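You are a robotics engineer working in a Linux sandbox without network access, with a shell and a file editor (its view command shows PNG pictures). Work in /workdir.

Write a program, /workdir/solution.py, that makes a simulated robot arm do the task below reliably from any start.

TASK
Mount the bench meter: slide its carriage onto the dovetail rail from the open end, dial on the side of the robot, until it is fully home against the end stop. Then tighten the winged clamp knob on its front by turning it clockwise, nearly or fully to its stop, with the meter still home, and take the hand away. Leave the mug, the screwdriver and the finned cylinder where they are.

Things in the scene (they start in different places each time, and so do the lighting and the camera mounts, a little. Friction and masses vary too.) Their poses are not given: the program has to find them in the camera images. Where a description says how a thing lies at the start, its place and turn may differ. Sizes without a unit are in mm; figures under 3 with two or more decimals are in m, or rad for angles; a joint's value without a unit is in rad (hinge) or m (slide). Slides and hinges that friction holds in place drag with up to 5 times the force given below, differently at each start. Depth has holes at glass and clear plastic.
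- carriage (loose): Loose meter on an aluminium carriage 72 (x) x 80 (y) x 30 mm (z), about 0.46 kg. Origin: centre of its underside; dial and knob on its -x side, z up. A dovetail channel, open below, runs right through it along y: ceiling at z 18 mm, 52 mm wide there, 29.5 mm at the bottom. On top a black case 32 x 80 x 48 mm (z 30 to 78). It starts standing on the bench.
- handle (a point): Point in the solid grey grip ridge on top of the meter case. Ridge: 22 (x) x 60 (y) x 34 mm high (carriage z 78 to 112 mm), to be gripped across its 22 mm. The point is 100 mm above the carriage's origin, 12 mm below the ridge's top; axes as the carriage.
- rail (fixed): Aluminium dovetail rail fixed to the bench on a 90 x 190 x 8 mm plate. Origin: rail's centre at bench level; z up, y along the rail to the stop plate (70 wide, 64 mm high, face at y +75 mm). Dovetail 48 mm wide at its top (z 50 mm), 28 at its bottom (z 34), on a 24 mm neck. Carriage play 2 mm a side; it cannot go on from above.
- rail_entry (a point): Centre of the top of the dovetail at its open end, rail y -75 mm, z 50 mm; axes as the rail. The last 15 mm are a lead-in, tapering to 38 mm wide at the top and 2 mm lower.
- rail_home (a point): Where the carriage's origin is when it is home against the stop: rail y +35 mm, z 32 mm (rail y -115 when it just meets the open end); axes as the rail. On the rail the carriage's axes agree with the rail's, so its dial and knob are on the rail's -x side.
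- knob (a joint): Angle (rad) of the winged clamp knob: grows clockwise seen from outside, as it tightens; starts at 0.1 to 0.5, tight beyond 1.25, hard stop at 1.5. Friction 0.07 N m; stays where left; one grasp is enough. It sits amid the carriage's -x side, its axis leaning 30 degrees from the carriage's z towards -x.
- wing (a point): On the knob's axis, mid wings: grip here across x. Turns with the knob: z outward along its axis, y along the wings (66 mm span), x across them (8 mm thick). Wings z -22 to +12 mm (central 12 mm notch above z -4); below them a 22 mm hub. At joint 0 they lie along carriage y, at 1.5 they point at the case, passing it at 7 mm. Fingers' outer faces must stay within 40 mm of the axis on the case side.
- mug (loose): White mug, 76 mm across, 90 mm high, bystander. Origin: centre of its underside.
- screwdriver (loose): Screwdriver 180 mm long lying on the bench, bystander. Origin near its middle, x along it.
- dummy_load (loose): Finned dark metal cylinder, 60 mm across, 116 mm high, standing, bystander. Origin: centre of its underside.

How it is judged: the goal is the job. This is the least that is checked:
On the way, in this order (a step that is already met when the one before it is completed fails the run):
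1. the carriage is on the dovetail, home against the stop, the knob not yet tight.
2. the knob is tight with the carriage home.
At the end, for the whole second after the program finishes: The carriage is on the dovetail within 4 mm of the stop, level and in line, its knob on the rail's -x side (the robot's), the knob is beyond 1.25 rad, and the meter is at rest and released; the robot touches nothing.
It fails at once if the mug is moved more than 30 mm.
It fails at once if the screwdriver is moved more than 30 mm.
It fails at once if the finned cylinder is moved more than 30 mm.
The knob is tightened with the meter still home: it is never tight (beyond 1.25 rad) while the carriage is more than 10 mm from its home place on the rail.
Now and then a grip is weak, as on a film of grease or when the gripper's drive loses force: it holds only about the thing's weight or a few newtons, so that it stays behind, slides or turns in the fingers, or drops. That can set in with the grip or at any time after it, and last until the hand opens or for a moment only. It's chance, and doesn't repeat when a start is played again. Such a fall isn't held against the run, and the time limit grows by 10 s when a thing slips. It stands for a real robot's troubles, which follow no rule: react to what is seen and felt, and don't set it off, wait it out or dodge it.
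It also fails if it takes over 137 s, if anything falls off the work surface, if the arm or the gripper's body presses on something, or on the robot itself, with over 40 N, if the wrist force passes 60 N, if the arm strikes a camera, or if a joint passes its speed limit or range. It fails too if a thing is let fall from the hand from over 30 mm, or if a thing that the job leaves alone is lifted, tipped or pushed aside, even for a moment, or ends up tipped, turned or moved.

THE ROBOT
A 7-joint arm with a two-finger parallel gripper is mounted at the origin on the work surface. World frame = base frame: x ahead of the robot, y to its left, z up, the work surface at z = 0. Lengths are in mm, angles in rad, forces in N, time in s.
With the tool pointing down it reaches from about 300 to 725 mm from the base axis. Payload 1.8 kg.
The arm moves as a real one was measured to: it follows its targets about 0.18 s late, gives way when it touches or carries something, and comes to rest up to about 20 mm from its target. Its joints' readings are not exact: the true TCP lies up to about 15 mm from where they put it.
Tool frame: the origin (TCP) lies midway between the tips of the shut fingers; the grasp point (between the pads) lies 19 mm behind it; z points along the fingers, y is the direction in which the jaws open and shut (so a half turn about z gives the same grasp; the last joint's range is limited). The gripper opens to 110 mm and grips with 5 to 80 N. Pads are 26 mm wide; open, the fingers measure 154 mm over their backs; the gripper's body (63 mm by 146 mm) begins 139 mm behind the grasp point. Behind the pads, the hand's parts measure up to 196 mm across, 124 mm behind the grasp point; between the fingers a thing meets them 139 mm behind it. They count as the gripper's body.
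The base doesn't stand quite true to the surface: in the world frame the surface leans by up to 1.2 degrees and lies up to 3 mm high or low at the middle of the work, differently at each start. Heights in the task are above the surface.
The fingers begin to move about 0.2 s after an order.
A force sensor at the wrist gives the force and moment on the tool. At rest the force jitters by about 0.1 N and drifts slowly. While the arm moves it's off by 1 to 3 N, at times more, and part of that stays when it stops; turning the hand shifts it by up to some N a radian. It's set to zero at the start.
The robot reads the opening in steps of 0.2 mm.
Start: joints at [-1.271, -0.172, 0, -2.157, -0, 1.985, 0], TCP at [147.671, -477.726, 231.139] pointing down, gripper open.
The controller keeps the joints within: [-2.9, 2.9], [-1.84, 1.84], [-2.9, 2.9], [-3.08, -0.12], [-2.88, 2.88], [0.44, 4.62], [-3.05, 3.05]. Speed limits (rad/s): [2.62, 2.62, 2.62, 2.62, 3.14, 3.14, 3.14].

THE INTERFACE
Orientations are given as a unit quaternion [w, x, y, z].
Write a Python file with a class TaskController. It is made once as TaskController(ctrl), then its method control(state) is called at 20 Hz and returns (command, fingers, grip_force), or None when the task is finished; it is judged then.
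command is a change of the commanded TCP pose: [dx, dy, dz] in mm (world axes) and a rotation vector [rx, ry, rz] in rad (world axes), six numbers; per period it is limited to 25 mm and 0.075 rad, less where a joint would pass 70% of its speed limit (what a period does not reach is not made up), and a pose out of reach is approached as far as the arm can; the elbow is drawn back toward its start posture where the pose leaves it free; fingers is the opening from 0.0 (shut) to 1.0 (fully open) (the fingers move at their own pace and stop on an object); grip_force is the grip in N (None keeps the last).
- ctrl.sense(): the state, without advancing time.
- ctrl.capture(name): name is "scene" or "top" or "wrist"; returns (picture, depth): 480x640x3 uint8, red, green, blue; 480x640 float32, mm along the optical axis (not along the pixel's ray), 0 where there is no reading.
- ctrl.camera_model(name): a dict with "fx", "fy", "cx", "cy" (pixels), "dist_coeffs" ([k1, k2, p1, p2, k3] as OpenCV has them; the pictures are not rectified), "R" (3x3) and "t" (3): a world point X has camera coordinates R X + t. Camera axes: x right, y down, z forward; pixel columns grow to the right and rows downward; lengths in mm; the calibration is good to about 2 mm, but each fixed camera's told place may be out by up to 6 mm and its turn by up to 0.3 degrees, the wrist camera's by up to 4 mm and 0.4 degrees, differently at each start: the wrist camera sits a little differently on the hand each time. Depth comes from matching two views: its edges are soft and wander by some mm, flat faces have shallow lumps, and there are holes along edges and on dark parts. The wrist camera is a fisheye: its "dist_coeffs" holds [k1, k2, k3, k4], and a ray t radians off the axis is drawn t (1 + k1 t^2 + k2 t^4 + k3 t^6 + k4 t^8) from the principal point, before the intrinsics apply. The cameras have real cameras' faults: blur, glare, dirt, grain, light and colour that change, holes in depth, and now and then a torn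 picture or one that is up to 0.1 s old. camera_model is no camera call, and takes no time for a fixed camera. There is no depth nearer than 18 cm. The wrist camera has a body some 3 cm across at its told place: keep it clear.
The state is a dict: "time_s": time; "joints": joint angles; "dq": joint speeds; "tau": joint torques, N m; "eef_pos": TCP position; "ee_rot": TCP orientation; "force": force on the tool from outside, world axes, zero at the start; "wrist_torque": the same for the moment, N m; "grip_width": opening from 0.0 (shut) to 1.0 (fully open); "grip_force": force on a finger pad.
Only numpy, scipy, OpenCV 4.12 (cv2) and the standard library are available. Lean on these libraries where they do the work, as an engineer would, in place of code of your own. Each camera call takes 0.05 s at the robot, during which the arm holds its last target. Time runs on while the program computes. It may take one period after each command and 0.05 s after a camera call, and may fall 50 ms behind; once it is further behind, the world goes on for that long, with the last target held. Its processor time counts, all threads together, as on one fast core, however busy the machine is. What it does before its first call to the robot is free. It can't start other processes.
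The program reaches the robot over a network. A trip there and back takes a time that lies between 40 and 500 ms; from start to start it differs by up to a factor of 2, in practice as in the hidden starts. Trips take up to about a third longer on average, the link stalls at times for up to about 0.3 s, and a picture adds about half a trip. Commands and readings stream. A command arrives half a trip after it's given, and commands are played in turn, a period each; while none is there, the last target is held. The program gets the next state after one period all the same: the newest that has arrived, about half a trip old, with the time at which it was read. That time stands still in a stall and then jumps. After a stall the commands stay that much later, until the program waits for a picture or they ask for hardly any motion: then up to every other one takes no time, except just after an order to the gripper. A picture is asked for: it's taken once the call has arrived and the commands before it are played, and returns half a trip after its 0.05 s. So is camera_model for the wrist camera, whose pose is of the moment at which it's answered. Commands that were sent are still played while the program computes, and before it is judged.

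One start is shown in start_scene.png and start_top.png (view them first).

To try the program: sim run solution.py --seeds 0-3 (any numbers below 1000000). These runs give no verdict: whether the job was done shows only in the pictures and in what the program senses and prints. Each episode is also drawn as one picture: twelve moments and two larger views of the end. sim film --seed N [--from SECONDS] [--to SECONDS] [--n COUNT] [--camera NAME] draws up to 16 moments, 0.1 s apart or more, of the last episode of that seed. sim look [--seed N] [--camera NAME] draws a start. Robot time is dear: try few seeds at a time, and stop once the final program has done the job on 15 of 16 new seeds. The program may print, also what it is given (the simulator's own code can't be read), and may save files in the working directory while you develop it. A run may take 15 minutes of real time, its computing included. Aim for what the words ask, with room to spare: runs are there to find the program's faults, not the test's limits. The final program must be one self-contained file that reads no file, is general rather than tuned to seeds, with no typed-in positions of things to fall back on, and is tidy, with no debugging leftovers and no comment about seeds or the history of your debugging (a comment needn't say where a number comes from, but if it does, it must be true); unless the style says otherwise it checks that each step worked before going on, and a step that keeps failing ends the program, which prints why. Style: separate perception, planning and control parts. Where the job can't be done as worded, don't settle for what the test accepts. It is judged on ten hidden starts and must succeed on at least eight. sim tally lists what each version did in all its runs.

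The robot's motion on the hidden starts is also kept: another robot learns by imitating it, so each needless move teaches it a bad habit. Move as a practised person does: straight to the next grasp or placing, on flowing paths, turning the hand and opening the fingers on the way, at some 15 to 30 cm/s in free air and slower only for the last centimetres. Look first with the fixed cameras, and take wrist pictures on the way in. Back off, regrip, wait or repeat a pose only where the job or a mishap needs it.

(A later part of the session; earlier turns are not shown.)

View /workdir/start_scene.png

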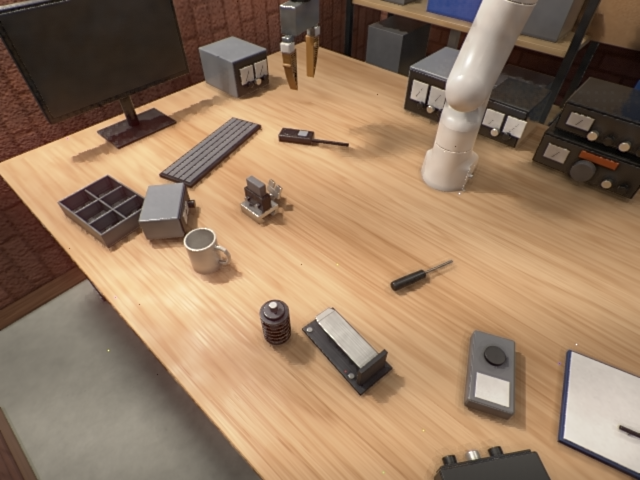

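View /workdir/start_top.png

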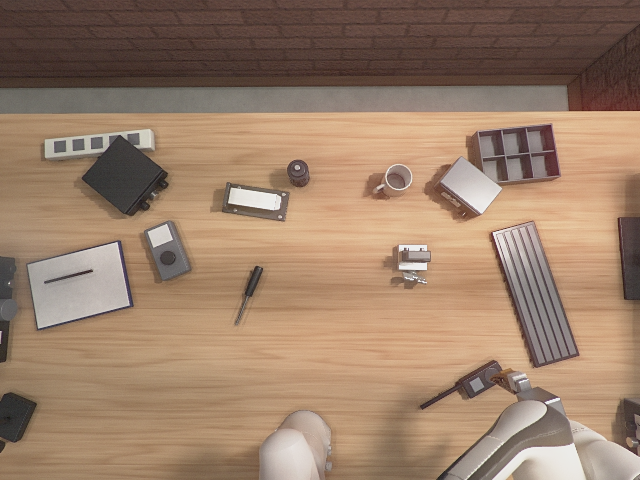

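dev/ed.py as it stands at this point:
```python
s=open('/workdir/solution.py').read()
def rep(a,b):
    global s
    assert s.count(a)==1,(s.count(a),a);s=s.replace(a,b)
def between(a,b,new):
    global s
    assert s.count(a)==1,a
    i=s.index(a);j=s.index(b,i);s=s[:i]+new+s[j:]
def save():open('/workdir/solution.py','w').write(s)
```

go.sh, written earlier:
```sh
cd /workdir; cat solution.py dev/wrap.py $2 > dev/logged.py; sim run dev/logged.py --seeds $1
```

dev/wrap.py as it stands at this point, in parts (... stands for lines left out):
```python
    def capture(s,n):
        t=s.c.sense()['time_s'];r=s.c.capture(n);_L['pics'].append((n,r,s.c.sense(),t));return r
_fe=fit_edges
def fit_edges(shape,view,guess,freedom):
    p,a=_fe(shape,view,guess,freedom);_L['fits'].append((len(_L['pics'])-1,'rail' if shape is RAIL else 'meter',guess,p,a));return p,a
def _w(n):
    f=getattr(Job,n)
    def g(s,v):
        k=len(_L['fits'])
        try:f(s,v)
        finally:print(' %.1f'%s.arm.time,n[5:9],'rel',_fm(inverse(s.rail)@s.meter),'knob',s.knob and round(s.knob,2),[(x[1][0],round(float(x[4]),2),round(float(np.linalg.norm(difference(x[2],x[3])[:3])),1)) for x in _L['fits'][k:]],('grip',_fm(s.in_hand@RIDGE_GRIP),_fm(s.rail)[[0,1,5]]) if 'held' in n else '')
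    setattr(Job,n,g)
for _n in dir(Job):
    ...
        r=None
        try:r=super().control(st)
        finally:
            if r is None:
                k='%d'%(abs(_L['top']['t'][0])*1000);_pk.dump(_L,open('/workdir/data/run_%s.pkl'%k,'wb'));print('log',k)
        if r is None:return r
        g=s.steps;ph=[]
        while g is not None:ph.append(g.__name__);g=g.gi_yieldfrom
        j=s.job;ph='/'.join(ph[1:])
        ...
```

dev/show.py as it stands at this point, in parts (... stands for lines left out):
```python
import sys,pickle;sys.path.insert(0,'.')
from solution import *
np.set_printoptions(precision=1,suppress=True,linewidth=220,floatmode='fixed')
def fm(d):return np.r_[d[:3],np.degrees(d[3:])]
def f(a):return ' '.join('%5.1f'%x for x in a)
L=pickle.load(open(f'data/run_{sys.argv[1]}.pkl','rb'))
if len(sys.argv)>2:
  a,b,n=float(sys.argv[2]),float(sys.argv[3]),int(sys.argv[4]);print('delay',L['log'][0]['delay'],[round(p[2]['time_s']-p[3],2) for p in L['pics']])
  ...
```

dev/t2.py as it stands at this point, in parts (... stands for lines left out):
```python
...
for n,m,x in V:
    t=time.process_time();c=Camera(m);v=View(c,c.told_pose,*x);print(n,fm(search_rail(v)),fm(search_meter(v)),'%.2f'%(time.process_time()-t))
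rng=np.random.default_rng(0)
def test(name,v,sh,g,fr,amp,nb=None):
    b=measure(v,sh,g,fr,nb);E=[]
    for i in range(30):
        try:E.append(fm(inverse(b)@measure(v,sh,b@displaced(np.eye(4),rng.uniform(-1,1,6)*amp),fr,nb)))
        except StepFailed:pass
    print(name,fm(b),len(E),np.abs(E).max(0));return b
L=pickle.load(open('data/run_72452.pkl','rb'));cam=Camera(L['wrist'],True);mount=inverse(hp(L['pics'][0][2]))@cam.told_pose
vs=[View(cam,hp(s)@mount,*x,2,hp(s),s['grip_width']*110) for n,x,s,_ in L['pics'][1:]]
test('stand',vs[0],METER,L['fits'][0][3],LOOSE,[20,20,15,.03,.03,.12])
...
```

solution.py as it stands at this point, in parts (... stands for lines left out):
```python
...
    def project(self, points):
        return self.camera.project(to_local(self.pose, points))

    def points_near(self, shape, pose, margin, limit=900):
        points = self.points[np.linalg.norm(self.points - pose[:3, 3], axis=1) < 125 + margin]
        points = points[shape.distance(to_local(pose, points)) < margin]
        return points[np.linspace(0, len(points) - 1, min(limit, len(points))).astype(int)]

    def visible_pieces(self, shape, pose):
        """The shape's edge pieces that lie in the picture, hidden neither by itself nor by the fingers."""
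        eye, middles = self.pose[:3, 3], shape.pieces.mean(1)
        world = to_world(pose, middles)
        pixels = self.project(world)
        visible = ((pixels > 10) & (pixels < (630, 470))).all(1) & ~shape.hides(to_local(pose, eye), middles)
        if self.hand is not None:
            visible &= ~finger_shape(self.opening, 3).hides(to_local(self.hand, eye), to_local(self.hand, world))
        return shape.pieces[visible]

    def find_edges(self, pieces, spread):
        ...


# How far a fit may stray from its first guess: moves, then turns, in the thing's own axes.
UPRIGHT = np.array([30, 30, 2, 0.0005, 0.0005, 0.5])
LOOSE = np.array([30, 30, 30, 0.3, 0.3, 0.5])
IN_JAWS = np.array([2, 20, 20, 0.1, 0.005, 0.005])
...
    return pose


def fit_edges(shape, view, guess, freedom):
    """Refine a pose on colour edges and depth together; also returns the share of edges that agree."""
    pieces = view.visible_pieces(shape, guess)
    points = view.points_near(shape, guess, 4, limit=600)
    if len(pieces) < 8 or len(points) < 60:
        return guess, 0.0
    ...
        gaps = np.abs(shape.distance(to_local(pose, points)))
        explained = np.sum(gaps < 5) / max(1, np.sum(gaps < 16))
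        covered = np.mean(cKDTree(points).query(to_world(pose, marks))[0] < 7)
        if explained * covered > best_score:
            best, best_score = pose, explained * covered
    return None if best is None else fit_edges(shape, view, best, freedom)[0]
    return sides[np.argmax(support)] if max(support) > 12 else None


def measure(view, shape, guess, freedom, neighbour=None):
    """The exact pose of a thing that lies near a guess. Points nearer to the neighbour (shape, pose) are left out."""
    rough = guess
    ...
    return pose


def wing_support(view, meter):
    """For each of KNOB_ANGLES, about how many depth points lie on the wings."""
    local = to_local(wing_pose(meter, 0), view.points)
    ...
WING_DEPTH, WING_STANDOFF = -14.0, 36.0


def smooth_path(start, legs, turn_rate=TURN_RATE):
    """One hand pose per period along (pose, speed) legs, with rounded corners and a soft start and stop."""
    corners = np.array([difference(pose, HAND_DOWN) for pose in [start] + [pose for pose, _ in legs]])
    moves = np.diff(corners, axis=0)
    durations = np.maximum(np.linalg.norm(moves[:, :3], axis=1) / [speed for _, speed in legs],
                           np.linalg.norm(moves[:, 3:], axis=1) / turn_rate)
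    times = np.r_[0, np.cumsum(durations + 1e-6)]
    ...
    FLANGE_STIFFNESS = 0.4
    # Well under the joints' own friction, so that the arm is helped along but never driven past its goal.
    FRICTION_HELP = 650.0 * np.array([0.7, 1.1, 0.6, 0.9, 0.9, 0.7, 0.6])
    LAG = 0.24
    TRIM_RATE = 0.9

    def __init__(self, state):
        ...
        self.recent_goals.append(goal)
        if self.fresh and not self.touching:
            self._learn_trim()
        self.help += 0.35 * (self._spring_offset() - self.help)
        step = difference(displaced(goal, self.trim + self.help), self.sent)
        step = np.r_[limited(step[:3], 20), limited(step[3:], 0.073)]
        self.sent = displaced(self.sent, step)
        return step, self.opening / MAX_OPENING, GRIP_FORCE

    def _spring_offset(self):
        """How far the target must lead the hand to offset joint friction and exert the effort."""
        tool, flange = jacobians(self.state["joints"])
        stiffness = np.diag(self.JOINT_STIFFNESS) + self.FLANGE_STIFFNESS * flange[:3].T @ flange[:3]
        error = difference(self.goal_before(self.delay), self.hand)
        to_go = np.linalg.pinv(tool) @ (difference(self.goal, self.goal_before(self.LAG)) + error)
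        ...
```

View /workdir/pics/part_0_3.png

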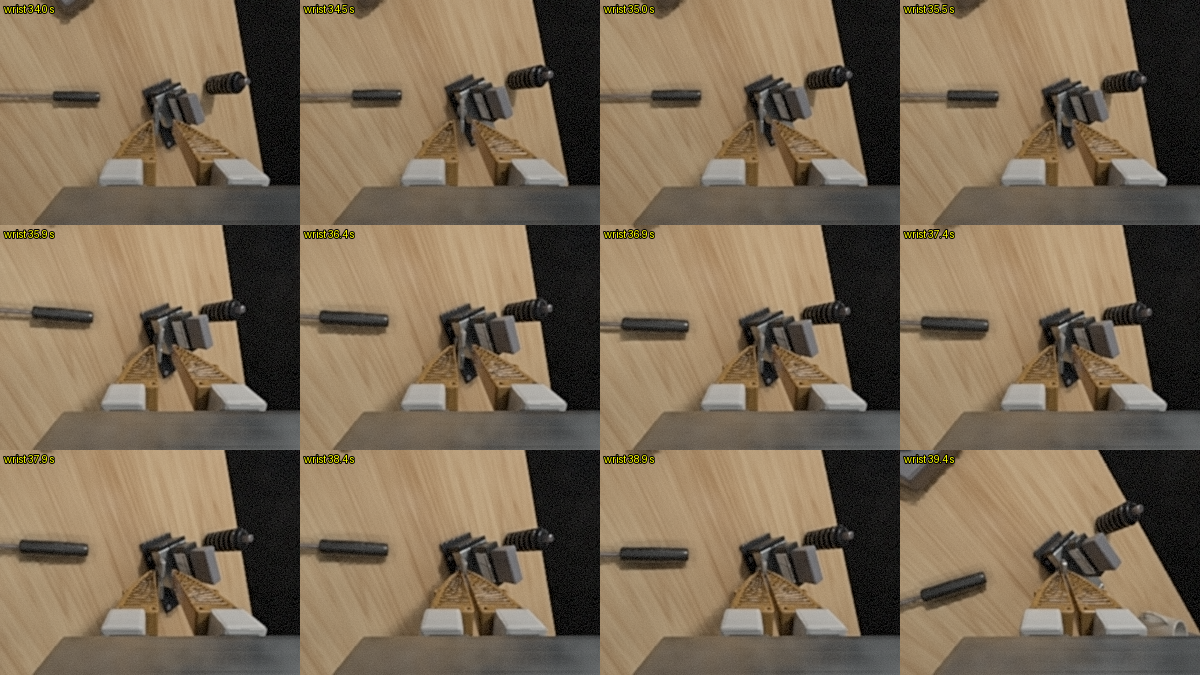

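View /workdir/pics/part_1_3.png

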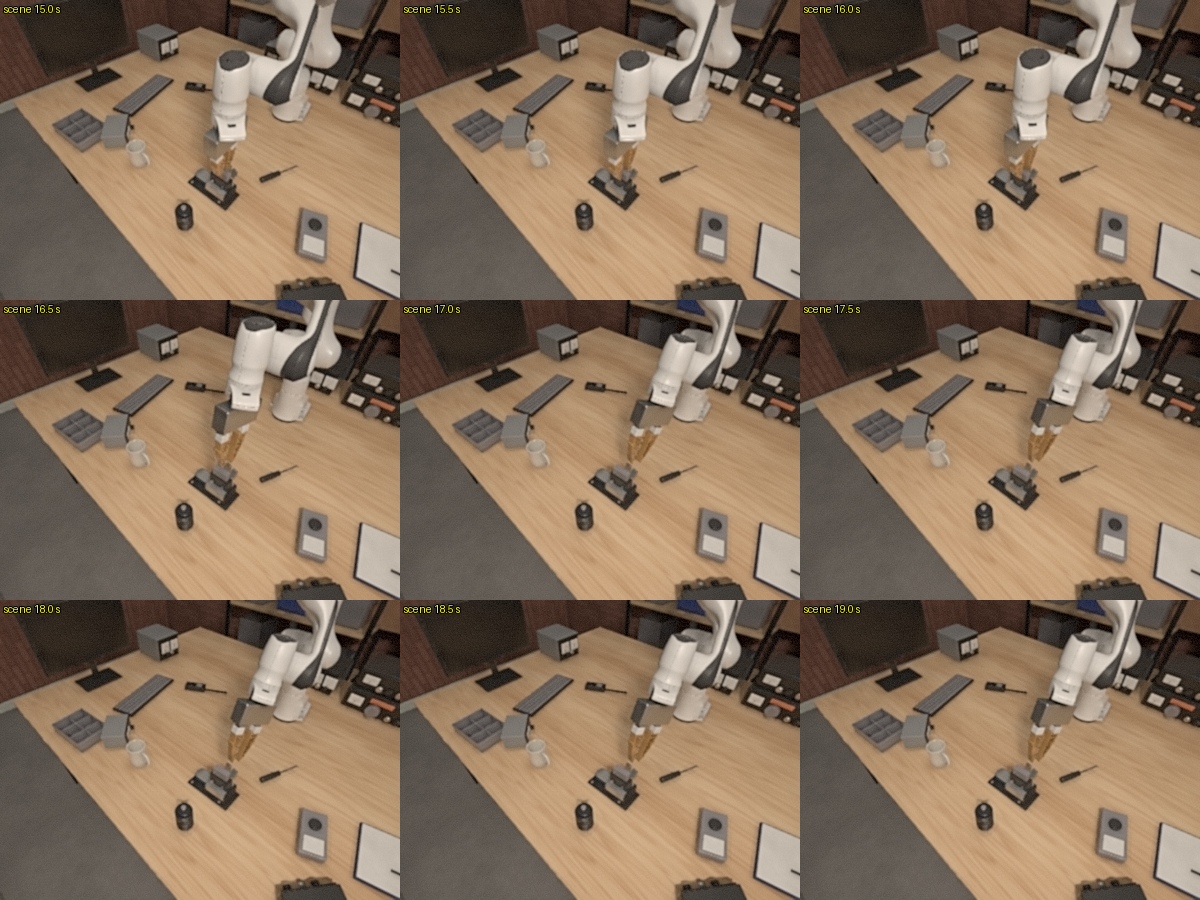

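```bash
cd /workdir; python3 - <<'E'
import sys;sys.path.insert(0,'dev')
from ed import *
rep('''def visible_pieces(self, shape, pose):
        """The shape's edge pieces that lie in the picture, hidden neither by itself nor by the fingers."""''','''def visible_pieces(self, shape, pose, neighbours):
        """The shape's edge pieces in the picture that neither it, its neighbours nor the fingers hide."""''')
between("        eye, middles = self.pose[:3, 3], shape","        return shape.pieces[visible]",'''        middles = to_world(pose, shape.pieces.mean(1))
        pixels = self.project(middles)
        visible = ((pixels > 10) & (pixels < (630, 470))).all(1)
        fingers = [] if self.hand is None else [(finger_shape(self.opening, 3), self.hand)]
        for other, other_pose in [(shape, pose), *neighbours, *fingers]:
            visible &= ~other.hides(to_local(other_pose, self.pose[:3, 3]), to_local(other_pose, middles))
''')
between("    def points_near","    def visible_pieces",'''    def points_near(self, shape, pose, margin, neighbours=(), limit=900):
        """A sample of the points within a margin of a shape, less those nearer to a neighbour (shape, pose)."""
        points = self.points[np.abs(self.points[:, 0] - pose[0, 3]) < 115 + margin]
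        points = points[np.abs(points[:, 1] - pose[1, 3]) < 115 + margin]
        distance = shape.distance(to_local(pose, points))
        near = distance < margin
        for other, other_pose in neighbours:
            near &= distance < other.distance(to_local(other_pose, points))
        return points[near][np.linspace(0, near.sum() - 1, min(limit, near.sum())).astype(int)]

''')
rep("def fit_edges(shape, view, guess, freedom):","def fit_edges(shape, view, guess, freedom, neighbours=()):")
rep("view.visible_pieces(shape, guess)","view.visible_pieces(shape, guess, neighbours)")
rep("guess, 4, limit=600","guess, 4, neighbours, limit=600")
between("def measure(view","def wing_support",'''def measure(view, shape, guess, freedom, neighbour):
    """The exact pose of a thing that lies near a guess, beside a neighbour (shape, pose)."""
    rough = guess
    for margin in (25, 12, 7):
        points = view.points_near(shape, rough, margin, [neighbour])
        rough = fit_depth(shape, points, rough, freedom, margin)
    # Depth hardly fixes the rail along its length, so its ends are sought from several starts.
    best, best_score = None, 0.55
    for y in (0, 7, -7, 14, -14) if shape is RAIL else (0,):
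        pose, agreement = fit_edges(shape, view, rough @ shift(y=y), freedom, [neighbour])
        explained = np.sum(np.abs(shape.distance(to_local(pose, points))) < 3) / max(1, len(points))
        if agreement * explained > best_score:
            best, best_score = pose, agreement * explained
    if best is None:
        raise StepFailed(f"the {'rail' if shape is RAIL else 'meter'} is not seen where it should be")
    return best


''')
rep("[30, 30, 2, 0.0005","[30, 30, 0.3, 0.0005")
rep('''    corners = np.array([difference(pose, HAND_DOWN) for pose in [start] + [pose for pose, _ in legs]])
''','''    poses = np.array([start] + [pose for pose, _ in legs])
    corners = np.array([difference(pose, HAND_DOWN) for pose in poses])
''')
between("    durations = np.maximum","    times = ",'''    wrist_moves = np.diff(poses[:, :3, 3] - TOOL_LENGTH * poses[:, :3, 2], axis=0)
    durations = np.max([np.linalg.norm(moves[:, :3], axis=1) / [speed for _, speed in legs],
                        np.linalg.norm(moves[:, 3:], axis=1) / TURN_RATE,
                        np.linalg.norm(wrist_moves, axis=1) / FAST], axis=0)
''')
rep("legs, turn_rate=TURN_RATE)","legs)")
rep("        self.help += 0.35 * (self._spring_offset() - self.help)","        tool, flange = jacobians(self.state[\"joints\"])\n        self.help += 0.35 * (self._spring_offset(tool, flange) - self.help)")
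rep("        self.sent = displaced(self.sent, step)","        step /= max(1.0, np.abs(np.linalg.pinv(tool) @ step).max() / (self.JOINT_SPEED * PERIOD))\n        self.sent = displaced(self.sent, step)")
rep("def _spring_offset(self):","def _spring_offset(self, tool, flange):")
rep('''effort."""
        tool, flange = jacobians(self.state["joints"])
''','''effort."""
''')
rep("    LAG = 0.24\n","    JOINT_SPEED = 1.5\n    LAG = 0.24\n")
save()
w=open('dev/wrap.py').read()
w=w.replace("def fit_edges(shape,view,guess,freedom):","def fit_edges(shape,view,guess,*a):").replace("_fe(shape,view,guess,freedom)","_fe(shape,view,guess,*a)")
w=w.replace("""            if r is None:
                k='%d'%(abs(_L['top']['t'][0])*1000);_pk.dump(_L,open('/workdir/data/run_%s.pkl'%k,'wb'));print('log',k)
""","""            if not hasattr(s,'fh'):
                k='%d'%(abs(_L['top']['t'][0])*1000);s.fh=open('/workdir/data/run_%s.pkl'%k,'wb');print('log',k);s.n=dict(log=0,pics=0,fits=0)
            _pk.dump({k:(v[s.n[k]:] if k in s.n else v) for k,v in _L.items()},s.fh);s.fh.flush();s.n={k:len(_L[k]) for k in s.n}
""")
w=w.replace("[(x[1][0],round(float(x[4]),2),round(float(np.linalg.norm(difference(x[2],x[3])[:3])),1)) for x in _L['fits'][k:]]","' '.join('%s%.2f'%(x[1][0],x[4]) for x in _L['fits'][k:])").replace("('grip',_fm(s.in_hand@RIDGE_GRIP),_fm(s.rail)[[0,1,5]])","'grip %s rail %s'%(_fm(s.in_hand@RIDGE_GRIP),_fm(s.rail)[[0,1,5]])")
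open('dev/wrap.py','w').write(w)
open('dev/ld.py','w').write('''import pickle,sys;sys.path.insert(0,'/workdir')
from solution import *
def load(k):
    f=open(f'/workdir/data/run_{k}.pkl','rb');L=dict(log=[],pics=[],fits=[])
    while 1:
        try:d=pickle.load(f)
        except EOFError:return L
        for k,v in d.items():
            if isinstance(v,list):L[k]+=v
            else:L[k]=v
def hp(s):
    T=shift(*s['eef_pos']);T[:3,:3]=Rotation.from_quat(s['ee_rot'],scalar_first=True).as_matrix();return T
def pf(T):
    if T is None:return None
    d=difference(T,np.eye(4));return np.r_[d[:3],np.degrees(d[3:])]
def view(L,i):
    n,x,s,_=L['pics'][i];c=Camera(L[n],n=='wrist')
    if n!='wrist':return View(c,c.told_pose,*x)
    return View(c,hp(s)@inverse(hp(L['pics'][0][2]))@c.told_pose,*x,2,hp(s),s['grip_width']*110)
''')
w=open('dev/show.py').read().replace("L=pickle.load(open(f'data/run_{sys.argv[1]}.pkl','rb'))","from ld import load;L=load(sys.argv[1])");open('dev/show.py','w').write(w)
E
sed -i "s/def test(name,v,sh,g,fr,amp,nb=None)/def test(name,v,sh,g,fr,amp,nb=(RAIL,np.eye(4)))/; s#data/run_72452#data/old3#" dev/t2.py
sed 's/^        if explained \* covered > best_score:/        print("   ",shape is RAIL,pose[:3,3],round(explained,2),round(covered,2)) if explained*covered>.3 else 0\n&/' solution.py > /tmp/sol2.py; sed "s/from solution import/sys.path.insert(0,'\/tmp');from sol2 import/" dev/t2.py > /tmp/t2.py; OPENBLAS_NUM_THREADS=1 python3 /tmp/t2.py
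cat > dev/f0.py <<'E'
def _rm(s,view):
    s.meter=measure(view,METER,s.meter,ON_RAIL,(RAIL,s.rail));s.rail=s.meter@shift(0,-35,-32);s.knob=measure_knob(view,s.meter);print('knob',s.knob)
Job.read_mounted_meter=_rm;Job.ATTEMPTS=1
E
bash dev/go.sh 3 dev/f0.py;python3 dev/show.py 72452 4 50 3
```

View /workdir/pics/a.png

```text
    True [602.94  35.36  -0.03] 0.69 0.88
    True [686.85 472.35   4.2 ] 0.61 0.63
    False [ 490.18 -189.22   -3.47] 0.81 0.96
    False [798.    69.06   0.99] 0.59 0.62
top [605.02  32.38   0.08   0.18  -1.     2.4 ] [ 491.01 -187.85   -4.78    0.11   -0.4   -25.06] 0.09
    True [603.9   43.26  -5.12] 0.87 0.95
    True [671.19 475.51   2.52] 0.78 0.54
    False [-371.27   68.92   13.92] 0.41 0.79
    False [-294.59 -269.33   13.9 ] 0.55 0.58
    False [ 604.46 -105.21   24.95] 0.52 0.62
scene [605.96  43.66  -5.     0.15  -1.13   2.46] None 0.10
    True [608.3  218.56   3.44] 0.71 0.9
    True [680.38 477.26   5.14] 0.6 0.63
    False [ 525.03 -301.05    0.2 ] 0.84 0.75
top [610.59 215.13   2.83   0.33   0.89  15.56] [ 528.   -299.84   -1.96    0.07   -0.43  -20.33] 0.06
    True [608.15 217.52   3.57] 0.78 0.88
    True [676.19 478.32   5.32] 0.65 0.56
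    False [ 526.27 -297.99    0.19] 0.81 0.92
top [610.5  215.01   3.37   0.33   0.9   15.56] [ 528.48 -299.25    0.11    0.25   -0.86  -20.2 ] 0.06
    True [620.3  215.32  -4.27] 0.88 1.0
    True [673.97 476.72   0.66] 0.82 0.51
    False [-266.9   288.11   17.29] 0.5 0.67
    False [ 534.63 -303.8    -2.91] 0.85 0.88
    False [793.1   53.32  -8.42] 0.6 0.5
scene [621.6  211.89  -4.42   0.16   0.84  15.68] [ 534.63 -304.75   -2.26    1.61    1.87  -18.74] 0.09
    True [620.11 216.43  -3.91] 0.88 1.0
    True [671.42 480.62   0.13] 0.79 0.46
    False [-272.28  282.14   17.11] 0.55 0.62
    False [ 532.99 -302.75   -1.94] 0.86 0.92
scene [621.77 211.87  -4.17   0.16   0.84  15.62] [ 534.57 -304.03   -2.7     2.61    1.8   -19.26] 0.09
    True [638.28 110.67   9.05] 0.69 0.78
    True [685.98 470.82  14.52] 0.61 0.61
    False [538.74 -75.48   6.77] 0.82 0.96
    False [763.75  63.44   9.15] 0.61 0.71
top [638.8  103.66   8.71   0.56   0.27 -16.97] [541.18 -73.53   6.31  -0.29   0.67  38.12] 0.06
    True [636.74 111.18   9.56] 0.71 0.71
    True [682.14 475.61  14.81] 0.56 0.59
    False [538.81 -73.6    6.41] 0.81 0.92
    False [762.11  59.38   5.64] 0.64 0.58
top None [541.28 -73.27   6.55  -0.02   0.52  38.43] 0.05
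    True [642.84 111.39   5.52] 0.83 0.9
    True [674.09 476.22  15.71] 0.81 0.56
    False [543.01 -70.59   1.35] 0.89 0.79
    False [-794.62   19.3    47.57] 0.62 0.5
    False [-287.69  309.03   52.29] 0.55 0.75
scene [642.14 111.66   5.47   0.81   0.22 -16.4 ] None 0.08
    True [641.48 112.52   5.2 ] 0.84 0.95
    True [671.8  475.64  15.85] 0.8 0.54
    False [542.87 -70.7    1.93] 0.9 0.79
    False [744.65  67.53  -1.84] 0.66 0.54
    False [-287.37  311.58   51.68] 0.56 0.54
    False [-283.77 -248.39   38.26] 0.56 0.75
scene [642.05 111.64   5.05   0.82   0.21 -16.41] None 0.08
stand [ 496.85 -198.87    2.05   -0.61   -1.92  -24.91] 29 [0.04 0.04 0.05 0.02 0.03 0.03]
rail [610.84  21.01   3.68  -1.35  -1.65   3.37] 30 [0.02 0.06 0.06 0.01 0.   0.03]
held [624.88 -95.74  33.71   0.34  -1.27   6.05] 30 [0.16 0.05 0.06 0.07 0.21 0.46]
[   7.95 -118.07   26.95    1.74    0.3     2.66]
rail [611.33  22.94   2.19  -1.28  -1.74   3.1 ] 30 [ 0.04 14.03  0.06  0.02  0.    0.03]
held [625.11 -95.28  33.87   0.21  -1.23   6.2 ] 30 [0.21 0.1  0.1  0.1  0.41 0.33]
[   8.28 -119.49   28.7     1.54    0.43    3.08]
seed 3: stopped at 22.12 s: the force at the wrist passed 60 N (22.12 s, 0.15 s of it while the program computed)
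  peaks (forces smoothed over 0.04 s; joint_speed as a share of its limit): {'wrist_N': 60.38, 'joint_speed': 0.63}
  printed:
    log 72452
     3.9 stan rel [-122.3 -216.5   -8.7    0.3   -0.3  -27.4] knob None m1.00 
     8.3 held rel [   0.7 -141.8   39.5   -0.8   -0.1   -1. ] knob None r1.00 r0.94 r0.93 r0.92 r0.87 m1.00 grip [ 2.6  0.9 -4.  -0.1 -0.8  0.3] rail [610.8  19.6   2.9]
    knob 0.40000000000000013
seed 3 drawn, picture: /workdir/pics/film_6_3.png
1 run
delay 0.5733333333333333 [0.55, 0.55, 0.55, 0.55]
4.04 nt/take_meter/move e  -1.7   4.7  -3.1   0.6   0.2   0.0 |m -122.3 -216.5  -8.7   0.3  -0.3 -27.4 |F   0.5  -0.2   4.6 |-0.00 60.0 0
4.19 nt/take_meter/move e  -2.5   9.4   8.7   0.9   0.9   0.2 |m -122.3 -216.5  -8.7   0.3  -0.3 -27.4 |F   0.4  -0.2   4.8 |0.01 60.0 0
4.34 nt/take_meter/move e  -3.5  13.2  25.5   1.2   1.5   0.4 |m -122.3 -216.5  -8.7   0.3  -0.3 -27.4 |F   0.4  -0.1   4.8 |-0.01 60.0 0
4.49 nt/take_meter/move e  -4.3  13.2  40.4   1.2   1.6   0.3 |m -122.3 -216.5  -8.7   0.3  -0.3 -27.4 |F   0.4  -0.1   4.9 |-0.01 60.0 0
4.64 nt/take_meter/move e  -4.7   9.7  49.6   1.1   1.4   0.0 |m -122.3 -216.5  -8.7   0.3  -0.3 -27.4 |F   0.3   0.2   5.1 |-0.00 60.0 0
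4.79 nt/take_meter/move e  -2.0   2.2  43.2   0.6   0.5  -0.4 |m -122.3 -216.5  -8.7   0.3  -0.3 -27.4 |F   0.5  -0.1   5.6 |0.01 60.0 0
4.94 nt/take_meter/hold e  -2.1  -2.1  25.0   0.4   0.1  -0.5 |m -122.3 -216.5  -8.7   0.3  -0.3 -27.4 |F   0.2  -0.1   4.6 |-0.02 60.0 0
5.09 nt/take_meter/hold e  -2.4  -2.0   7.4   0.5   0.2  -0.3 |m -122.3 -216.5  -8.7   0.3  -0.3 -27.4 |F  -0.0  -0.6   4.1 |-0.01 60.0 0
5.24 ke_meter/grip/hold e  -1.6  -0.2  -2.5   0.6   0.4  -0.1 |m -122.3 -216.5  -8.7   0.3  -0.3 -27.4 |F   0.4  -0.6   4.3 |-0.00 60.0 0
5.39 ke_meter/grip/hold e  -0.9   0.9  -4.1   0.6   0.4   0.1 |m -122.3 -216.5  -8.7   0.3  -0.3 -27.4 |F   0.5  -0.5   4.4 |-0.02 60.0 0
5.54 ke_meter/grip/hold e  -0.3   1.5  -4.1   0.6   0.4   0.2 |m -122.3 -216.5  -8.7   0.3  -0.3 -27.4 |F   0.5  -0.4   4.8 |-0.00 60.0 0
5.69 ke_meter/grip/hold e   0.1   1.5  -4.0   0.5   0.3   0.2 |m -122.3 -216.5  -8.7   0.3  -0.3 -27.4 |F   0.5  -0.4   4.6 |-0.01 58.5 0
5.84 mount/carry/move   e   0.2   1.1  -4.1   0.5   0.3   0.2 |m -122.3 -216.5  -8.7   0.3  -0.3 -27.4 |F   0.1  -0.3   5.1 |0.00 19.7 60
5.99 mount/carry/move   e   0.0   1.0  -7.7   0.5   0.3   0.2 |m -122.7 -214.7 -12.8   0.7   0.0 -27.2 |F  -0.1   0.2   4.6 |0.00 19.7 60
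6.14 mount/carry/move   e   0.0   1.0 -19.2   0.4   0.3   0.2 |m -122.7 -214.7 -12.8   0.7   0.0 -27.2 |F   0.1   0.4   4.4 |-0.01 19.7 60
6.29 mount/carry/move   e   0.0   1.0 -34.0   0.4   0.3   0.2 |m -122.7 -214.8 -12.7   0.7   0.0 -27.2 |F   0.4   0.5   3.9 |0.00 19.7 60
6.44 mount/carry/move   e  -4.0  -2.0 -46.2   0.4   0.2  -0.8 |m -122.7 -215.2 -12.5   0.7  -0.0 -27.2 |F   0.6   0.2   0.5 |-0.01 19.7 60
6.59 mount/carry/move   e -19.9 -14.2 -48.3   0.4  -0.1  -4.7 |m -121.6 -216.8  -9.9   0.6  -0.3 -27.3 |F   0.3  -0.1  -1.4 |-0.00 19.7 60
6.74 mount/carry/move   e -43.6 -31.5 -37.8   0.4  -0.5 -10.4 |m -120.4 -218.6   0.2   0.4  -0.5 -27.4 |F   0.5   0.2  -1.7 |-0.01 19.7 60
6.89 mount/carry/move   e -67.3 -48.4 -20.6   0.5  -0.8 -16.1 |m -118.6 -219.7  16.6   0.2  -0.6 -27.3 |F   0.3  -0.3  -1.9 |-0.01 19.7 60
7.04 mount/carry/move   e -85.4 -59.5  -5.0   0.6  -1.2 -20.3 |m -111.1 -215.4  31.5   0.1  -0.8 -25.8 |F  -0.1  -1.2  -0.9 |-0.01 19.7 60
7.19 mount/carry/move   e -89.1 -58.4   3.7   0.5  -1.5 -20.1 |m -95.5 -203.3  39.7  -0.0  -1.1 -21.4 |F  -0.1  -1.2  -0.6 |-0.00 19.7 60
7.34 mount/carry/move   e -72.4 -43.7   4.6   0.2  -1.4 -15.7 |m -72.8 -186.3  40.3  -0.2  -1.0 -15.7 |F  -0.3  -0.7  -0.4 |-0.01 19.7 60
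7.49 t/thread/look/hold e -47.1 -25.6   1.0   0.0  -1.0  -9.9 |m -55.6 -174.6  38.0  -0.2  -0.9 -11.9 |F   0.3  -0.3  -0.7 |0.01 19.7 60
7.64 t/thread/look/hold e -22.6  -9.9  -2.5  -0.1  -0.7  -4.6 |m -55.6 -174.6  38.0  -0.2  -0.9 -11.9 |F   1.0   0.1  -1.0 |0.01 19.7 60
8.42 mount/thread/move  e   1.9  -1.0  -5.0  -0.1  -0.4  -0.3 |m   0.6 -142.0  39.5  -0.8  -0.1  -1.0 |F   0.5   0.2  -0.0 |-0.01 19.7 60
8.57 mount/thread/move  e   1.7  -2.5  -2.4  -0.3  -0.3  -0.4 |m   0.7 -141.8  39.5  -0.8  -0.1  -1.0 |F   0.1   0.0  -0.2 |0.00 19.7 60
8.72 mount/thread/move  e   1.1  -5.9   2.5  -0.6  -0.2  -0.8 |m   0.7 -141.6  39.5  -0.8  -0.1  -0.9 |F  -0.0   0.2  -0.2 |-0.00 19.7 60
8.87 mount/thread/move  e   0.9  -9.8   5.1  -0.8  -0.2  -0.9 |m   0.7 -141.7  39.5  -0.8  -0.1  -0.9 |F   0.0   0.1  -0.3 |-0.01 19.7 60
9.02 mount/thread/move  e   0.9 -13.7   5.4  -0.9  -0.2  -0.9 |m   0.6 -141.8  39.5  -0.9  -0.1  -0.9 |F   0.1  -0.0  -0.3 |-0.01 19.7 60
9.17 mount/thread/move  e   1.3 -16.3   5.4  -0.9  -0.2  -0.7 |m   0.8 -140.9  39.4  -0.9  -0.1  -0.7 |F   0.2  -0.0  -0.2 |-0.00 19.7 60
9.32 mount/thread/move  e   1.4 -15.5   4.2  -0.8  -0.0  -0.4 |m   0.8 -137.4  38.2  -0.8   0.0  -0.4 |F  -0.0  -0.2   0.1 |-0.01 19.7 60
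9.47 mount/thread/move  e   0.5 -11.3   2.1  -0.7   0.2  -0.1 |m  -0.3 -132.2  36.3  -0.6   0.2  -0.1 |F  -0.2  -0.2  -0.0 |0.00 19.7 60
9.62 mount/thread/slide e   0.4  -7.7   1.2  -0.5   0.3   0.2 |m  -0.4 -127.3  35.5  -0.5   0.3   0.2 |F   0.1  -0.3   0.1 |-0.01 19.7 60
9.77 mount/thread/slide e   0.6  -8.2   0.7  -0.5   0.3   0.4 |m  -0.3 -123.4  34.9  -0.4   0.4   0.4 |F   0.2  -0.0   0.2 |0.00 19.7 60
9.92 mount/thread/slide e   0.6 -10.7   0.3  -0.4   0.4   0.5 |m  -0.5 -121.4  34.5  -0.4   0.4   0.5 |F   0.2   0.2   0.0 |-0.01 19.7 60
10.07 mount/thread/slide e   0.7 -15.3   0.6  -0.4   0.4   0.3 |m  -0.7 -121.4  34.4  -0.3   0.4   0.4 |F   0.2   0.2  -0.1 |0.01 19.7 60
10.22 mount/thread/slide e   1.0 -19.3   0.8  -0.3   0.4   0.2 |m  -0.5 -120.8  34.1  -0.3   0.4   0.3 |F   0.1  -0.2  -0.1 |-0.01 19.7 60
10.37 mount/thread/slide e   1.8 -20.0   0.6  -0.1   0.3   0.4 |m   0.3 -116.6  33.4  -0.1   0.3   0.4 |F  -0.1  -0.5  -0.1 |-0.00 19.7 60
10.52 mount/thread/slide e   2.6 -20.4   0.3  -0.1   0.3   0.4 |m   1.2 -110.7  32.5  -0.0   0.3   0.4 |F  -0.4  -0.1  -0.3 |0.00 19.7 60
10.67 mount/thread/slide e   3.4 -23.2  -0.4  -0.0   0.2   0.4 |m   1.8 -105.3  31.8   0.0   0.2   0.4 |F  -0.0  -0.0  -0.2 |-0.02 19.7 60
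10.82 mount/thread/slide e   4.1 -30.0   0.1  -0.0   0.2   0.3 |m   2.4 -101.2  32.0  -0.0   0.1   0.3 |F   0.2  -0.1   0.0 |-0.00 19.7 60
10.97 mount/thread/slide e   4.6 -37.7   0.8  -0.1   0.1   0.3 |m   2.6 -97.1  32.6  -0.1   0.1   0.3 |F   0.1  -0.4   0.6 |-0.00 19.7 60
11.12 mount/thread/slide e   4.9 -43.5   1.3  -0.1   0.0   0.4 |m   2.7 -90.9  32.9  -0.1   0.0   0.4 |F   0.2  -0.4   0.7 |0.00 19.7 60
11.27 mount/thread/slide e   5.3 -46.5   1.6  -0.1   0.0   0.4 |m   2.9 -81.9  33.2  -0.1   0.0   0.4 |F   0.0  -0.4   0.8 |0.01 19.7 60
11.42 mount/thread/slide e   5.6 -47.0   1.9  -0.1  -0.0   0.4 |m   3.2 -70.4  33.5  -0.1  -0.0   0.4 |F   0.0  -0.4   1.1 |-0.00 19.7 60
11.57 mount/thread/slide e   5.7 -46.5   2.2  -0.1  -0.0   0.5 |m   3.4 -57.9  33.9  -0.1  -0.0   0.5 |F  -0.0  -0.1   1.3 |0.00 19.7 60
11.72 mount/thread/slide e   5.7 -46.3   2.5  -0.1  -0.1   0.4 |m   3.5 -45.7  34.2  -0.0  -0.1   0.4 |F   0.1  -0.0   1.4 |0.01 19.7 60
11.87 mount/thread/slide e   5.7 -46.6   2.8  -0.0  -0.1   0.4 |m   3.5 -34.0  34.5  -0.0  -0.1   0.4 |F   0.2  -0.2   1.2 |0.00 19.7 60
12.02 mount/thread/slide e   5.6 -44.4   3.0  -0.0  -0.1   0.4 |m   3.6 -22.3  34.8  -0.0  -0.1   0.4 |F   0.6  -0.3   1.5 |-0.01 19.7 60
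12.17 mount/thread/slide e   5.4 -38.8   3.1   0.0  -0.1   0.4 |m   3.7 -10.4  35.2   0.0  -0.1   0.4 |F   0.2  -0.5   1.9 |0.00 19.7 60
12.32 mount/thread/slide e   5.1 -30.7   3.0   0.1  -0.2   0.4 |m   3.8   1.8  35.5   0.1  -0.2   0.4 |F  -0.1  -0.4   2.3 |-0.00 19.7 60
12.47 mount/thread/slide e   4.6 -21.5   2.9   0.1  -0.2   0.4 |m   3.8  13.7  35.9   0.1  -0.2   0.4 |F   0.1  -0.2   1.9 |0.02 19.7 60
12.62 mount/thread/slide e   4.2 -14.2   2.8   0.1  -0.2   0.4 |m   3.8  23.1  36.1   0.1  -0.2   0.4 |F   0.2  -0.3   2.2 |0.01 19.7 60
12.77 mount/thread/slide e   4.0 -10.6   2.6   0.2  -0.2   0.5 |m   3.8  28.9  36.3   0.2  -0.2   0.4 |F   0.2  -0.0   2.3 |-0.00 19.7 60
12.92 mount/thread/slide e   3.8  -9.4   2.5   0.2  -0.2   0.5 |m   3.7  32.2  36.4   0.2  -0.2   0.5 |F   0.3  -0.3   2.1 |0.01 19.7 60
13.07 mount/thread/slide e   3.8  -9.3   2.4   0.2  -0.2   0.5 |m   3.7  34.5  36.5   0.2  -0.2   0.5 |F   0.4  -0.3   2.2 |-0.01 19.7 60
13.22 mount/thread/slide e   3.7  -9.2   2.2   0.2  -0.2   0.5 |m   3.6  36.6  36.5   0.2  -0.2   0.5 |F   0.0  -0.5   2.3 |0.00 19.7 60
13.37 mount/thread/slide e   3.6  -9.1   2.0   0.2  -0.2   0.5 |m   3.5  38.9  36.6   0.2  -0.2   0.5 |F   0.0  -0.7   2.5 |-0.01 19.7 60
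13.52 mount/thread/slide e   3.6 -10.1   1.8   0.1  -0.2   0.4 |m   3.5  39.8  36.6   0.1  -0.2   0.4 |F   0.0  -1.1   2.6 |0.00 19.7 60
13.67 mount/thread/slide e   3.7 -12.1   1.5   0.1  -0.2   0.4 |m   3.5  39.9  36.7   0.1  -0.3   0.4 |F  -0.4  -1.8   3.0 |0.02 19.7 60
13.82 mount/thread/slide e   3.9 -14.0   1.3   0.0  -0.3   0.3 |m   3.5  40.1  36.7   0.0  -0.3   0.3 |F  -0.7  -2.7   3.1 |0.03 19.7 60
13.97 mount/thread/slide e   4.0 -15.8   1.1  -0.0  -0.3   0.2 |m   3.6  40.2  36.8  -0.0  -0.3   0.2 |F  -0.9  -3.4   3.2 |0.04 19.7 60
14.12 mount/thread/slide e   4.1 -17.7   0.8  -0.1  -0.3   0.2 |m   3.6  40.3  36.9  -0.1  -0.3   0.2 |F  -1.1  -3.9   3.3 |0.03 19.7 60
14.27 mount/thread/slide e   4.3 -19.6   0.6  -0.2  -0.3   0.1 |m   3.7  40.4  37.0  -0.2  -0.3   0.1 |F  -1.3  -4.6   3.3 |-0.01 19.7 60
14.42 mount/thread/slide e   4.5 -21.5   0.3  -0.3  -0.3   0.1 |m   3.7  40.5  37.1  -0.3  -0.3   0.1 |F  -1.3  -5.4   3.4 |-0.03 19.7 60
14.57 mount/release/hold e   0.1  -2.0   0.0   0.0   0.0   0.0 |m   3.7  40.6  37.3  -0.4  -0.3   0.1 |F  -1.0  -6.2   3.3 |-0.08 19.7 60
14.72 mount/release/hold e   0.1  -1.8   0.1  -0.0  -0.0  -0.0 |m   3.7  40.6  37.3  -0.4  -0.3   0.1 |F  -0.6  -6.9   2.9 |-0.10 19.7 60
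14.87 mount/release/hold e   0.1  -1.7   0.2  -0.1  -0.0  -0.1 |m   3.7  40.6  37.3  -0.4  -0.3   0.1 |F  -0.6  -7.7   2.7 |-0.14 19.7 60
15.02 mount/release/hold e   0.2  -2.0   0.3  -0.1  -0.0  -0.2 |m   3.7  40.6  37.3  -0.4  -0.3   0.1 |F   0.1  -7.2   1.9 |-0.09 19.7 60
15.17 tighten/move       e   0.0  -2.6  -0.1  -0.1  -0.0  -0.2 |m   3.7  40.6  37.3  -0.4  -0.3   0.1 |F   0.1  -1.5   2.9 |-0.01 30.4 0
15.32 tighten/move       e   0.1  -2.8  -5.4  -0.1   0.0  -0.2 |m   3.7  40.6  37.3  -0.4  -0.3   0.1 |F   0.1  -0.1   5.7 |-0.01 35.8 0
15.47 tighten/move       e   0.4  -3.0 -22.6   0.2   0.0  -0.1 |m   3.7  40.6  37.3  -0.4  -0.3   0.1 |F   0.2  -0.1   5.6 |-0.01 36.1 0
15.62 tighten/move       e   2.0  -3.1 -43.0   0.4   0.4   0.3 |m   3.7  40.6  37.3  -0.4  -0.3   0.1 |F   0.3  -0.1   5.6 |-0.01 36.1 0
15.77 tighten/move       e   9.6  -2.8 -53.5   0.1   2.6   2.0 |m   3.7  40.6  37.3  -0.4  -0.3   0.1 |F   0.4  -0.1   5.6 |-0.00 36.1 0
15.92 tighten/move       e  22.2  -1.4 -51.2  -0.9   6.5   4.8 |m   3.7  40.6  37.3  -0.4  -0.3   0.1 |F   0.2  -0.2   4.7 |-0.01 36.1 0
16.07 tighten/move       e  35.6   0.9 -34.5  -1.9  10.7   7.7 |m   3.7  40.6  37.3  -0.4  -0.3   0.1 |F  -0.1  -0.6   4.1 |0.00 36.1 0
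16.22 tighten/move       e  49.5   3.4  -6.2  -2.8  13.5   9.9 |m   3.7  40.6  37.3  -0.4  -0.3   0.1 |F   0.4  -0.1   5.2 |0.00 36.1 0
16.37 tighten/move       e  57.9   4.2  23.6  -3.2  14.5  10.1 |m   3.7  40.6  37.3  -0.4  -0.3   0.1 |F   1.5  -0.2   7.1 |0.00 36.1 0
16.52 tighten/move       e  60.3   4.0  43.2  -3.0  13.8   9.4 |m   3.7  40.6  37.3  -0.4  -0.3   0.1 |F   0.3  -0.3   6.5 |-0.01 36.1 0
16.67 tighten/move       e  52.4   3.9  50.3  -2.3  11.8   7.8 |m   3.7  40.6  37.3  -0.4  -0.3   0.1 |F   0.3  -0.3   6.5 |-0.02 36.1 0
16.82 tighten/move       e  38.1   3.4  43.6  -1.1   8.5   5.3 |m   3.7  40.6  37.3  -0.4  -0.3   0.1 |F   0.3  -0.4   6.6 |-0.01 36.1 0
16.97 tighten/look/hold  e  24.0   1.8  27.5  -0.5   5.0   3.0 |m   3.7  40.6  37.3  -0.4  -0.3   0.1 |F   0.1   0.3   6.1 |-0.01 36.1 0
17.12 tighten/look/hold  e  10.5   1.3   8.3  -0.2   2.2   1.4 |m   3.7  40.6  37.3  -0.4  -0.3   0.1 |F  -0.1   0.2   5.9 |-0.01 36.1 0
17.82 tighten/move       e  -0.9  -0.9   0.5  -0.1   0.6   0.6 |m   0.0  35.0  32.0  -0.0   0.0  -0.0 |F  -0.1   0.1  -0.7 |0.01 32.1 0
17.97 tighten/move       e  -3.3  -3.1   3.5  -1.9   2.7   2.1 |m   0.0  35.0  32.0  -0.0   0.0  -0.0 |F   0.1  -0.1  -0.3 |-0.00 32.1 0
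18.12 tighten/move       e  -7.6  -6.2   9.0  -4.2   5.5   4.2 |m   0.0  35.0  32.0  -0.0   0.0  -0.0 |F  -0.0  -0.2  -0.2 |-0.02 32.1 0
18.27 tighten/move       e -12.6  -7.7  16.6  -5.2   6.7   5.0 |m   0.0  35.0  32.0  -0.0   0.0  -0.0 |F   0.1  -0.1  -0.2 |-0.01 32.1 0
18.42 tighten/move       e -16.1  -7.3  26.3  -4.6   5.9   4.3 |m   0.0  35.0  32.0  -0.0   0.0  -0.0 |F   0.2   0.1   0.0 |-0.02 32.1 0
18.57 tighten/move       e -17.2  -6.0  34.3  -2.8   3.2   2.5 |m   0.0  35.0  32.0  -0.0   0.0  -0.0 |F   0.4   0.1   0.5 |-0.01 32.1 0
18.72 tighten/move       e -18.0  -5.6  31.9  -1.4   0.8   0.9 |m   0.0  35.0  32.0  -0.0   0.0  -0.0 |F  -0.1   0.1   0.1 |0.00 32.1 0
18.87 tighten/move       e -16.7  -6.4  22.1  -0.9   0.2   0.2 |m   0.0  35.0  32.0  -0.0   0.0  -0.0 |F  -0.7  -0.1  -0.3 |0.01 32.1 0
19.02 tighten/hold       e -14.5  -8.6  11.6  -1.1   0.1  -0.1 |m   0.0  35.0  32.0  -0.0   0.0  -0.0 |F  -0.2   0.1  -0.0 |-0.00 32.1 0
19.17 tighten/hold       e -10.4  -9.6   3.6  -1.3   0.3  -0.3 |m   0.0  35.0  32.0  -0.0   0.0  -0.0 |F   0.0  -0.3  -0.5 |-0.01 32.1 0
19.32 tighten/hold       e  -7.2  -6.3   0.5  -0.5   0.4  -1.0 |m   0.0  35.0  32.0  -0.0   0.0  -0.0 |F   0.2  -0.5  -0.6 |-0.00 32.1 0
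19.47 tighten/hold       e  -5.4  -3.3   1.1  -0.1   0.3  -1.1 |m   0.0  35.0  32.0  -0.0   0.0  -0.0 |F   0.2  -0.2  -0.4 |-0.00 32.1 0
19.62 tighten/hold       e  -4.5  -2.4   2.4   0.1   0.2  -1.2 |m   0.0  35.0  32.0  -0.0   0.0  -0.0 |F   0.2  -0.1  -0.3 |0.01 32.1 0
19.77 tighten/hold       e  -4.0  -0.5   3.5   0.5   0.1  -1.2 |m   0.0  35.0  32.0  -0.0   0.0  -0.0 |F   0.2  -0.2  -0.1 |0.01 32.1 0
19.92 tighten/hold       e  -3.8   1.4   4.1   0.8   0.1  -1.0 |m   0.0  35.0  32.0  -0.0   0.0  -0.0 |F   0.1  -0.3  -0.0 |0.00 32.1 0
20.07 tighten/hold       e  -3.5   2.3   3.9   0.9   0.1  -0.9 |m   0.0  35.0  32.0  -0.0   0.0  -0.0 |F  -0.1  -0.0  -0.1 |-0.00 32.1 0
20.22 tighten/hold       e  -3.2   2.3   3.2   0.7   0.1  -0.4 |m   0.0  35.0  32.0  -0.0   0.0  -0.0 |F  -0.0  -0.0  -0.4 |0.01 32.1 0
20.37 tighten/grip/hold  e  -2.4   0.9   2.4   0.6   0.1  -0.2 |m   0.0  35.0  32.0  -0.0   0.0  -0.0 |F  -0.1  -0.2  -0.4 |0.01 32.1 0
20.52 tighten/grip/hold  e  -2.1   2.2   1.5   0.5   0.2   0.1 |m   0.0  35.0  32.0  -0.0   0.0  -0.0 |F  -0.0  -0.3  -0.3 |0.00 32.1 0
20.67 tighten/grip/hold  e  -1.8   2.4   1.0   0.3   0.2   0.3 |m   0.0  35.0  32.0  -0.0   0.0  -0.0 |F   0.1  -0.1  -0.2 |0.01 32.1 0
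20.82 tighten/grip/hold  e  -1.4   1.9   0.6   0.1   0.2   0.3 |m   0.0  35.0  32.0  -0.0   0.0  -0.0 |F  -0.2  -0.2  -0.2 |0.01 32.1 0
20.97 tighten/grip/hold  e  -1.6   2.2   0.1   0.1   0.2   0.4 |m   0.0  35.0  32.0  -0.0   0.0  -0.0 |F   0.9   0.1  -0.8 |-0.03 6.5 14
21.12 tighten/turn_knob  e  -1.6   0.8   0.1  -0.3   0.2   1.0 |m   0.0  35.0  32.0  -0.0   0.0  -0.0 |F   0.4   0.6  -1.4 |-0.11 5.2 60
21.27 tighten/turn_knob  e  -1.5  -0.7   0.5  -1.7   0.1   3.3 |m   0.0  35.0  32.0  -0.0   0.0  -0.0 |F   0.0   0.8  -0.8 |-0.11 5.2 60
21.42 tighten/turn_knob  e  -1.4  -1.6   0.9  -4.2  -0.1   7.3 |m   0.0  35.0  32.0  -0.0   0.0  -0.0 |F   0.2   0.8  -1.1 |-0.10 5.2 60
21.57 tighten/turn_knob  e  -2.1   0.2   0.9  -7.5  -0.4  12.8 |m   0.0  35.0  32.0  -0.0   0.0  -0.0 |F   0.5  -0.7  -0.5 |-0.01 5.2 60
21.72 tighten/turn_knob  e  -2.1   1.3   0.9 -11.0  -0.7  18.4 |m   0.0  35.0  32.0  -0.0   0.0  -0.0 |F  -0.9  -3.8   2.3 |-0.19 5.2 60
21.87 tighten/turn_knob  e  -1.6   1.2   0.3 -14.0  -1.0  22.6 |m   0.0  35.0  32.0  -0.0   0.0  -0.0 |F  -3.4  -4.2   6.9 |-0.19 5.2 60
```

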